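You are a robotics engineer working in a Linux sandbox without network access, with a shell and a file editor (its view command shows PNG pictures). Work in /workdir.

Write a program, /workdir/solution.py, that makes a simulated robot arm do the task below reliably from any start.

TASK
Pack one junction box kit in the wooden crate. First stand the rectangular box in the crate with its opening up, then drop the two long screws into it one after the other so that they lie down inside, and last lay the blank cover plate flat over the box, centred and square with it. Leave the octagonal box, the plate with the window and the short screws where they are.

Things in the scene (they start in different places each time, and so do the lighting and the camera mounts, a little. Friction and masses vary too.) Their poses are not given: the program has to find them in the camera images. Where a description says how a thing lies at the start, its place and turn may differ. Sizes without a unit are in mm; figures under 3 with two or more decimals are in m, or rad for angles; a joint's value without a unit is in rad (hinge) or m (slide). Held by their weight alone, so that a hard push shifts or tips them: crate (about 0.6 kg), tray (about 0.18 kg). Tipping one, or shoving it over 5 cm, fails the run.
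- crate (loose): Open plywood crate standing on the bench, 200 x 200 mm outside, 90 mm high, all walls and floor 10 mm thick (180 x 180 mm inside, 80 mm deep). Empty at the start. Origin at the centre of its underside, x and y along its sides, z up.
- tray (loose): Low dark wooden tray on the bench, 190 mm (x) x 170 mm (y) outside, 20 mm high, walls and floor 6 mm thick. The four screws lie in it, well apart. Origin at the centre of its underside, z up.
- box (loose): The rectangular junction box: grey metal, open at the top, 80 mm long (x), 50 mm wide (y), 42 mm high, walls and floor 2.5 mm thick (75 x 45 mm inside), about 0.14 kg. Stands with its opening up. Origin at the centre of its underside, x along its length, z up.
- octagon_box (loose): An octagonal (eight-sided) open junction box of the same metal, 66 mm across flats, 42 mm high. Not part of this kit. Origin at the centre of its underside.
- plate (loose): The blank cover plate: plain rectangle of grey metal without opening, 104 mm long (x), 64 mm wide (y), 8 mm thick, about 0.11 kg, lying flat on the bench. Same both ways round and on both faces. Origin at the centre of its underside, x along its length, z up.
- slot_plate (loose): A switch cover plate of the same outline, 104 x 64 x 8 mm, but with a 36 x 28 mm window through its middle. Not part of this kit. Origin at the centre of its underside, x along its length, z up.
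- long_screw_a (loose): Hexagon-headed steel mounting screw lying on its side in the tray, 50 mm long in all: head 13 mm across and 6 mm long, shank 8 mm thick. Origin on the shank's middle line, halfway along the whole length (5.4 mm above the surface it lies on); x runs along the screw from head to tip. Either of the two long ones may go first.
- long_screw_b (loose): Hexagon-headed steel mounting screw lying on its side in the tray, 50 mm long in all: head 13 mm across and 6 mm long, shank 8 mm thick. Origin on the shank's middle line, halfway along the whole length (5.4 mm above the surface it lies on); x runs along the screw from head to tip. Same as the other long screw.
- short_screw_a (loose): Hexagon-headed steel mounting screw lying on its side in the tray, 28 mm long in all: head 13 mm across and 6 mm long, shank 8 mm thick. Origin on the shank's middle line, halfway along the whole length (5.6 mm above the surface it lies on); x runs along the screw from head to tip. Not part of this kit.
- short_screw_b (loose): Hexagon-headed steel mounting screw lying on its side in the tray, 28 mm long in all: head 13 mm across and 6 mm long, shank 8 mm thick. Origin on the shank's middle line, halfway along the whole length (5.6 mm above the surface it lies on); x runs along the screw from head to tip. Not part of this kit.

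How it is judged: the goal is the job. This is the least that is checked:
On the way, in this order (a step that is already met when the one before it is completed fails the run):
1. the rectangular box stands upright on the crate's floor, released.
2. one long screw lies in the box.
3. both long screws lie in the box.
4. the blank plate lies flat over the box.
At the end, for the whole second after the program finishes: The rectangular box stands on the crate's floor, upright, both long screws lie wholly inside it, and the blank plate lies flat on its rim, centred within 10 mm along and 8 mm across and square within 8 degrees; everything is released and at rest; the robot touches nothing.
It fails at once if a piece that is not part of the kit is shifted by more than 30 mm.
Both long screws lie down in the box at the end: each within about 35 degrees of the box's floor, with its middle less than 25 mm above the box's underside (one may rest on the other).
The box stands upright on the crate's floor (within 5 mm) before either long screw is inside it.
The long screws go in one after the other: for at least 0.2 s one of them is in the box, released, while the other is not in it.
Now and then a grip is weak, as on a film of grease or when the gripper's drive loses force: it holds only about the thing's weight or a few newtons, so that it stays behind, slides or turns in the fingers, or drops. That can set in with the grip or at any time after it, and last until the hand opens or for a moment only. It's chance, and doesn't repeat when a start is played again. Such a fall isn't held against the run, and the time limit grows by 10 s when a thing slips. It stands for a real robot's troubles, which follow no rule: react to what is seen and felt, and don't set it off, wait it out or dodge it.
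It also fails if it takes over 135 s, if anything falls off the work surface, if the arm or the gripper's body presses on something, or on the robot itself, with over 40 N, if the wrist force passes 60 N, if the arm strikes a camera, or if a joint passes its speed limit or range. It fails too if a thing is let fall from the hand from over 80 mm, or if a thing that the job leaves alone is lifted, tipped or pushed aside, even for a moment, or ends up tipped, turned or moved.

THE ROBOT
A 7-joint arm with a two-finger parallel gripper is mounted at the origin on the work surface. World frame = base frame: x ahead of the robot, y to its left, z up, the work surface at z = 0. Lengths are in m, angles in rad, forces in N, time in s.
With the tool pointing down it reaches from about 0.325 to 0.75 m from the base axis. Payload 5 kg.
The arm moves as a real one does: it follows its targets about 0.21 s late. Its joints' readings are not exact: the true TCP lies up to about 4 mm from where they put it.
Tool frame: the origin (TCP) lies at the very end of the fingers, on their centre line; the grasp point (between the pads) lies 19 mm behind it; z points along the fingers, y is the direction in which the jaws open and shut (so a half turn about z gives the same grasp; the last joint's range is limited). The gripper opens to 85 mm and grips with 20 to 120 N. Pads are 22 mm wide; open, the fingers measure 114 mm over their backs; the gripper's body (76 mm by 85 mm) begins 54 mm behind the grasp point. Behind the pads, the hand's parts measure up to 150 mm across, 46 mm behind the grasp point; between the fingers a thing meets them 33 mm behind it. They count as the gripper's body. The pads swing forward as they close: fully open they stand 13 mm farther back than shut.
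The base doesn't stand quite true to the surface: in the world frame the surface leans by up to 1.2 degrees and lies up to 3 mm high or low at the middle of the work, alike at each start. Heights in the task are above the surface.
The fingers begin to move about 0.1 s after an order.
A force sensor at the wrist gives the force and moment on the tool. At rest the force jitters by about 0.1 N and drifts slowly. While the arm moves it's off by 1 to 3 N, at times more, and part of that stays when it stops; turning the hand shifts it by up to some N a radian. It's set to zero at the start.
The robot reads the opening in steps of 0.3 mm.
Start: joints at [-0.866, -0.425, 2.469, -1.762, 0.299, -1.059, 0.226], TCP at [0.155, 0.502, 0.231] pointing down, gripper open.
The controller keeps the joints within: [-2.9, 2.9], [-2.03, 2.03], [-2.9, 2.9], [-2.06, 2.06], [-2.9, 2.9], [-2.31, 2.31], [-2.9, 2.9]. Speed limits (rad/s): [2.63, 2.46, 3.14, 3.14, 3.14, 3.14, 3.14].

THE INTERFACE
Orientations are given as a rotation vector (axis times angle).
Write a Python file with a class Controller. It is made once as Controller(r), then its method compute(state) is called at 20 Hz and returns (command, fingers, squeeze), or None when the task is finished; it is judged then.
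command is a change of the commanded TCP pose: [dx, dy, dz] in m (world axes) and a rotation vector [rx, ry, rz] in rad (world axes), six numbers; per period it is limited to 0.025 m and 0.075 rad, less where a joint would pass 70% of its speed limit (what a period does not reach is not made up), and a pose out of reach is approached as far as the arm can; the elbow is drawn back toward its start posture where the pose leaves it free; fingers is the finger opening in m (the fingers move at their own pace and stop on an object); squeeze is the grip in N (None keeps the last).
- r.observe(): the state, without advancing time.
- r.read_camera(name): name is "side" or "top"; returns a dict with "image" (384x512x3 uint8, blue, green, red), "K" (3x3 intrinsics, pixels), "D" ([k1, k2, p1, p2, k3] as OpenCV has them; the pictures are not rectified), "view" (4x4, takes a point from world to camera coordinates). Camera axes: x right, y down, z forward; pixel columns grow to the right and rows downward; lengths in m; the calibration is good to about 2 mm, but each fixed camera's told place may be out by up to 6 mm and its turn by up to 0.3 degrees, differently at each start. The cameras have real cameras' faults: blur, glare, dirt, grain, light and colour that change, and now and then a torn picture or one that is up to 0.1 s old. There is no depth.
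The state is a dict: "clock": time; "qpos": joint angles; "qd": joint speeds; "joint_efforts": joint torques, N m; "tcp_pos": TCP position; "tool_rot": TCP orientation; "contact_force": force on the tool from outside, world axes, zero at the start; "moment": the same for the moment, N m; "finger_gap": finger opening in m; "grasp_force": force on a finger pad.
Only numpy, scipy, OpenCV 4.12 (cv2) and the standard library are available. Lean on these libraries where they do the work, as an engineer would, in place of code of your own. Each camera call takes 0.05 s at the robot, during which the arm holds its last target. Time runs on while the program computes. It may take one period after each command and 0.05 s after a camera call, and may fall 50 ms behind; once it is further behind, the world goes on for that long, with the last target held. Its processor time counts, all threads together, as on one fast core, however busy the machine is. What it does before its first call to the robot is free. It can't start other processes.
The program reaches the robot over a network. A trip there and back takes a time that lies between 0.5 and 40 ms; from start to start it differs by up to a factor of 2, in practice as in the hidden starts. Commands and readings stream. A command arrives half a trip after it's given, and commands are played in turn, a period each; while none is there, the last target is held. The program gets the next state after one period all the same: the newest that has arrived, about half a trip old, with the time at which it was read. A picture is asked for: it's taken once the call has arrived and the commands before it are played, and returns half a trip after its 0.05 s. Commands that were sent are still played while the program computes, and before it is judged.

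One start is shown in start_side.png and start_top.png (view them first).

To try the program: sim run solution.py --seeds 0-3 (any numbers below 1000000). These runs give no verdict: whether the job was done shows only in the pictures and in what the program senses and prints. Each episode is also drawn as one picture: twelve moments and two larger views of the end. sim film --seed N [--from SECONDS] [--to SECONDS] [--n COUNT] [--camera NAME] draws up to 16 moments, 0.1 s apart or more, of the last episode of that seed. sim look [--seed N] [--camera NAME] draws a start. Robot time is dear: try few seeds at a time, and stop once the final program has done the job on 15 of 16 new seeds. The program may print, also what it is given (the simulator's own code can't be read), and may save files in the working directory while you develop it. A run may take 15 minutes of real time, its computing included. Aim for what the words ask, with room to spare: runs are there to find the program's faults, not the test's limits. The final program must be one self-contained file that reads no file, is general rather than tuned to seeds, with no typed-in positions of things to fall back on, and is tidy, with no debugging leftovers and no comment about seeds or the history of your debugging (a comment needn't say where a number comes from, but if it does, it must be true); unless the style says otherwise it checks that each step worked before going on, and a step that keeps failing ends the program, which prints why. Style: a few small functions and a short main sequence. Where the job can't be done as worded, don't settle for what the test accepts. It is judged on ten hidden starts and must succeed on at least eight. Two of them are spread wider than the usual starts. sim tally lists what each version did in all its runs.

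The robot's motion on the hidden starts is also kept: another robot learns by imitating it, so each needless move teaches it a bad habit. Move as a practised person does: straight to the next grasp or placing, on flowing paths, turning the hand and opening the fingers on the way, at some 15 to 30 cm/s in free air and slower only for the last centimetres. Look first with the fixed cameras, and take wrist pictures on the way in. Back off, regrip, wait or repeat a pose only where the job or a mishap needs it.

View /workdir/start_side.png

View /workdir/start_top.png

```bash
cd /workdir; ls -la; sim --help; sim run --help; sim look --help; sim film --help; nproc; python3 -c "import sys,numpy,scipy,cv2;print(sys.version,numpy.__version__,scipy.__version__,cv2.__version__)"
```

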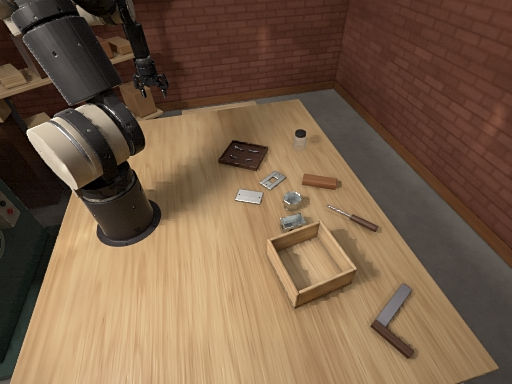

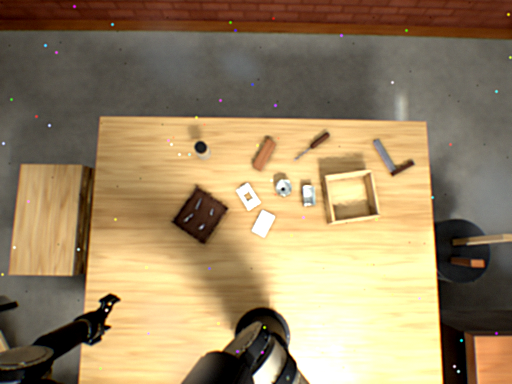

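```text
total 536
drwxr-xr-x  3 agent agent   4096 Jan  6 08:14 .
drwxr-xr-x 23 root  root    4096 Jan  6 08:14 ..
drwxr-xr-x  2 agent agent   4096 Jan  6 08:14 pics
-rw-r--r--  1 agent agent 270537 Jan  1  1970 start_side.png
-rw-r--r--  1 agent agent 260772 Jan  1  1970 start_top.png
usage: sim [-h] {run,look,film,tally} ...

positional arguments:
  {run,look,film,tally}

options:
  -h, --help            show this help message and exit
usage: sim run [-h] [--seeds SEEDS] [--film] program

positional arguments:
  program

options:
  -h, --help     show this help message and exit
  --seeds SEEDS
  --film
usage: sim look [-h] [--seed SEED] [--camera CAMERA]

options:
  -h, --help       show this help message and exit
  --seed SEED
  --camera CAMERA
usage: sim film [-h] [--seed SEED] [--from START] [--to STOP] [--n N]
                [--camera CAMERA]

options:
  -h, --help       show this help message and exit
  --seed SEED
  --from START
  --to STOP
  --n N
  --camera CAMERA
4
3.13.15 (main, Aug  5 2026, 12:25:43) [GCC 15.3.0] 2.3.5 1.16.1 4.12.0
```

```bash
cd /workdir; ls pics; sim tally; for s in 1 2; do sim look --seed $s; done; sim look --seed 1 --camera wrist; ls pics
cat > probe.py <<'E'
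import numpy as np, cv2, pickle, time
class Controller:
    def __init__(s,r):
        s.r=r
        st=r.observe(); print(st)
        out={'st':st}
        for n in ['side','top']:
            out[n]=[r.read_camera(n) for i in range(6)]
            c=out[n][0]; print(n,{k:v for k,v in c.items() if k!='image'}, r.observe()['clock'])
        try: print(r.read_camera('wrist').keys())
        except Exception as e: print('ERR',e)
        print([a for a in dir(r) if not a.startswith('_')])
        import os
        os.makedirs('d',exist_ok=True)
        k=len(os.listdir('d'))
        pickle.dump(out,open(f'd/p{time.time_ns()}.pkl','wb'))
    def compute(s,state): return None
E
sim run probe.py --seeds 0
```

```text
no runs yet
picture: /workdir/pics/look_1.png
picture: /workdir/pics/look_2.png
look_1.png
look_2.png
seed 0: ran (1.99 s)
  peaks (forces smoothed over 0.04 s; joint_speed as a share of its limit): {'wrist_N': 0.04, 'joint_speed': 0.0}
  printed:
    {'clock': 0.0, 'qpos': array([-0.86641038, -0.42533016,  2.4695803 , -1.76233699,  0.2989489 ,
           -1.05874093,  0.22583289]), 'qd': array([-1.18416111e-03, -4.49684227e-04, -8.40410751e-04, -5.35585926e-04,
            5.60999383e-05,  2.82968090e-03,  3.62089316e-05]), 'joint_efforts': array([-1.62118271e-01,  5.42215614e+01, -1.13192045e+01,  2.73483845e+01,
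           -1.49228138e+00,  6.36440751e-02,  5.01412905e-02]), 'tcp_pos': array([0.15450961, 0.50162529, 0.23113322]), 'tool_rot': array([ 2.52688063e+00,  1.86578481e+00, -2.48699426e-04]), 'contact_force': array([0., 0., 0.]), 'moment': array([-0.00182442, -0.0011801 , -0.00274422]), 'grasp_force': 0.0, 'finger_gap': 0.085261}
    side {'K': array([[281.73333333,   0.        , 262.73733333],
           [  0.        , 281.73333333, 185.80933333],
           [  0.        ,   0.        ,   1.        ]]), 'D': array([0., 0., 0., 0., 0.]), 'view': array([[ 0.96941199, -0.2451983 , -0.01087148, -0.51127123],
           [-0.18161976, -0.68684663, -0.70374425,  0.12882176],
           [ 0.16508986,  0.68419259, -0.71037021,  1.09355973],
           [ 0.        ,  0.        ,  0.        ,  1.        ]])} 0.3417
    top {'K': array([[269.71428571,   0.        , 259.38571429],
           [  0.        , 269.71428571, 206.35714286],
           [  0.        ,   0.        ,   1.        ]]), 'D': array([-0.015,  0.   ,  0.   ,  0.   ,  0.   ]), 'view': array([[ 0.01107389, -0.99978276,  0.01765783,  0.0028358 ],
           [-0.99311171, -0.01305655, -0.11644161,  0.53004973],
           [ 0.11664687, -0.01624673, -0.99304056,  1.13461637],
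           [ 0.        ,  0.        ,  0.        ,  1.        ]])} 0.6917
    ERR cameras: side, top
    ['Unreachable', 'observe', 'read_camera']
1 run
refused: cameras: side, top
```

View /workdir/pics/look_1.png

View /workdir/pics/look_2.png

```bash
cd /workdir; ls pics d; sim tally
```

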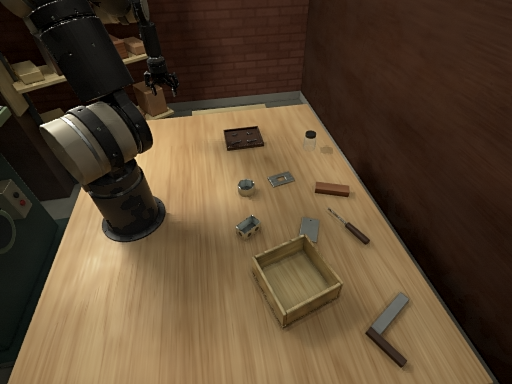

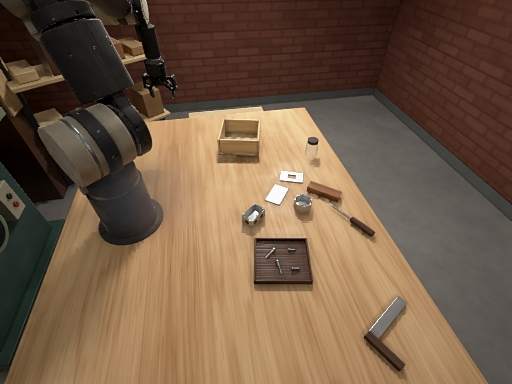

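```text
d:
p1799223357598529040.pkl

pics:
look_1.png
look_2.png
version 1, probe.py: 1 runs, on seeds 0; peak wrist force 0 N, highest fall 0 mm, largest shift of a thing to be left alone 0 mm
The program as it stands hasn't run.
```

```bash
cd /workdir; cat > probe.py <<'E'
import numpy as np, cv2, pickle, time
class Controller:
    def __init__(s,r):
        out={'st':r.observe(),'side':[],'top':[]}
        for i in range(5):
            for n in ['side','top']:
                out[n].append(r.read_camera(n))
        pickle.dump(out,open(f'd/p{time.time_ns()}.pkl','wb'))
        print(time.time_ns(), r.observe()['clock'])
    def compute(s,state): return None
E
mv d/*.pkl d/s0.pkl
for s in 1 2 3 4 5 6 7 8 9 10 11; do sim run probe.py --seeds $s | grep -v peaks; mv d/p*.pkl d/s$s.pkl; done; ls d pics
```

```text
seed 1: ran (1.92 s)
  printed:
    1799223374317357688 0.6167
1 run
seed 2: ran (1.9 s)
  printed:
    1799223377347517565 0.6
1 run
seed 3: ran (1.94 s)
  printed:
    1799223381003360840 0.6333
1 run
seed 4: ran (1.92 s)
  printed:
    1799223384457441351 0.6167
1 run
seed 5: ran (1.94 s)
  printed:
    1799223387961724387 0.6333
1 run
seed 6: ran (1.89 s)
  printed:
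    1799223391318742088 0.5917
1 run
seed 7: ran (1.89 s)
  printed:
    1799223394882292357 0.5917
1 run
seed 8: ran (1.9 s)
  printed:
    1799223398488872277 0.6
1 run
seed 9: ran (1.92 s)
  printed:
    1799223402234038766 0.6167
1 run
seed 10: ran (1.88 s)
  printed:
    1799223405909766665 0.5833
1 run
seed 11: ran (1.89 s)
  printed:
    1799223409572906575 0.5917
1 run
d:
s0.pkl
s1.pkl
s10.pkl
s11.pkl
s2.pkl
s3.pkl
s4.pkl
s5.pkl
s6.pkl
s7.pkl
s8.pkl
s9.pkl

pics:
look_1.png
look_2.png
```

```bash
cd /workdir; mkdir -p v; cat > viz.py <<'E'
import numpy as np, cv2, pickle
np.set_printoptions(precision=4,suppress=True,linewidth=150)
def load(s): return pickle.load(open(f'd/s{s}.pkl','rb'))
def proj(c,P):
    V=c['view']; p,_=cv2.projectPoints(P.reshape(-1,3).astype(float),cv2.Rodrigues(V[:3,:3])[0],V[:3,3],c['K'],c['D']); return p.reshape(P.shape[:-1]+(2,))
def ortho(c,img,z=0,res=0.001,xr=(0.25,0.85),yr=(-0.5,0.5)):
    X,Y=np.meshgrid(np.arange(xr[1],xr[0],-res),np.arange(yr[1],yr[0],-res),indexing='ij')
    p=proj(c,np.stack([X,Y,X*0+z],-1)).astype(np.float32)
    return cv2.remap(img,p[...,0],p[...,1],cv2.INTER_CUBIC)
if __name__=='__main__':
    for g in range(4):
        rows=[]
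        for s in range(g*3,g*3+3):
            d=load(s)
            r=[]
            for n in ['top','side']:
                c=d[n][0]; im=np.median([x['image'] for x in d[n]],0).astype(np.uint8)
                V=c['view']; print(s,n,-V[:3,:3].T@V[:3,3],c['K'][0,0],c['K'][:2,2],c['D'])
                r.append(ortho(c,im,0.005))
            rows.append(np.hstack(r))
        cv2.imwrite(f'v/o{g}.png',np.vstack(rows))
E
python3 viz.py
```

View /workdir/v/o0.png

View /workdir/v/o1.png

View /workdir/v/o2.png

View /workdir/v/o3.png

```text
0 top [0.394  0.0282 1.1884] 269.7142857142857 [259.3857 206.3571] [-0.015  0.     0.     0.     0.   ]
0 side [ 0.3385 -0.7851  0.8619] 281.73333333333335 [262.7373 185.8093] [0. 0. 0. 0. 0.]
1 top [0.3933 0.0485 1.1699] 269.7142857142857 [259.3857 206.3571] [-0.015  0.     0.     0.     0.   ]
1 side [ 0.355  -0.7877  0.8577] 281.73333333333335 [262.7373 185.8093] [0. 0. 0. 0. 0.]
2 top [0.3911 0.0199 1.1717] 269.7142857142857 [259.3857 206.3571] [-0.015  0.     0.     0.     0.   ]
2 side [ 0.34   -0.7767  0.8657] 281.73333333333335 [262.7373 185.8093] [0. 0. 0. 0. 0.]
3 top [0.4202 0.017  1.2045] 269.7142857142857 [259.3857 206.3571] [-0.015  0.     0.     0.     0.   ]
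3 side [ 0.3559 -0.7747  0.8545] 281.73333333333335 [262.7373 185.8093] [0. 0. 0. 0. 0.]
4 top [0.4101 0.0198 1.1941] 269.7142857142857 [259.3857 206.3571] [-0.015  0.     0.     0.     0.   ]
4 side [ 0.3315 -0.7763  0.8557] 281.73333333333335 [262.7373 185.8093] [0. 0. 0. 0. 0.]
5 top [0.3973 0.0282 1.2017] 269.7142857142857 [259.3857 206.3571] [-0.015  0.     0.     0.     0.   ]
5 side [ 0.345  -0.7878  0.8761] 281.73333333333335 [262.7373 185.8093] [0. 0. 0. 0. 0.]
6 top [0.3889 0.0325 1.1684] 269.7142857142857 [259.3857 206.3571] [-0.015  0.     0.     0.     0.   ]
6 side [ 0.34   -0.7616  0.8481] 281.73333333333335 [262.7373 185.8093] [0. 0. 0. 0. 0.]
7 top [0.3782 0.0279 1.1788] 269.7142857142857 [259.3857 206.3571] [-0.015  0.     0.     0.     0.   ]
7 side [ 0.3311 -0.7911  0.8559] 281.73333333333335 [262.7373 185.8093] [0. 0. 0. 0. 0.]
8 top [0.3934 0.0427 1.2044] 269.7142857142857 [259.3857 206.3571] [-0.015  0.     0.     0.     0.   ]
8 side [ 0.3633 -0.7675  0.8564] 281.73333333333335 [262.7373 185.8093] [0. 0. 0. 0. 0.]
9 top [0.4081 0.023  1.1872] 269.7142857142857 [259.3857 206.3571] [-0.015  0.     0.     0.     0.   ]
9 side [ 0.3307 -0.7642  0.8599] 281.73333333333335 [262.7373 185.8093] [0. 0. 0. 0. 0.]
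10 top [0.3897 0.0212 1.1912] 269.7142857142857 [259.3857 206.3571] [-0.015  0.     0.     0.     0.   ]
10 side [ 0.3492 -0.762   0.8544] 281.73333333333335 [262.7373 185.8093] [0. 0. 0. 0. 0.]
11 top [0.4048 0.0297 1.2044] 269.7142857142857 [259.3857 206.3571] [-0.015  0.     0.     0.     0.   ]
11 side [ 0.3553 -0.7989  0.8665] 281.73333333333335 [262.7373 185.8093] [0. 0. 0. 0. 0.]
```

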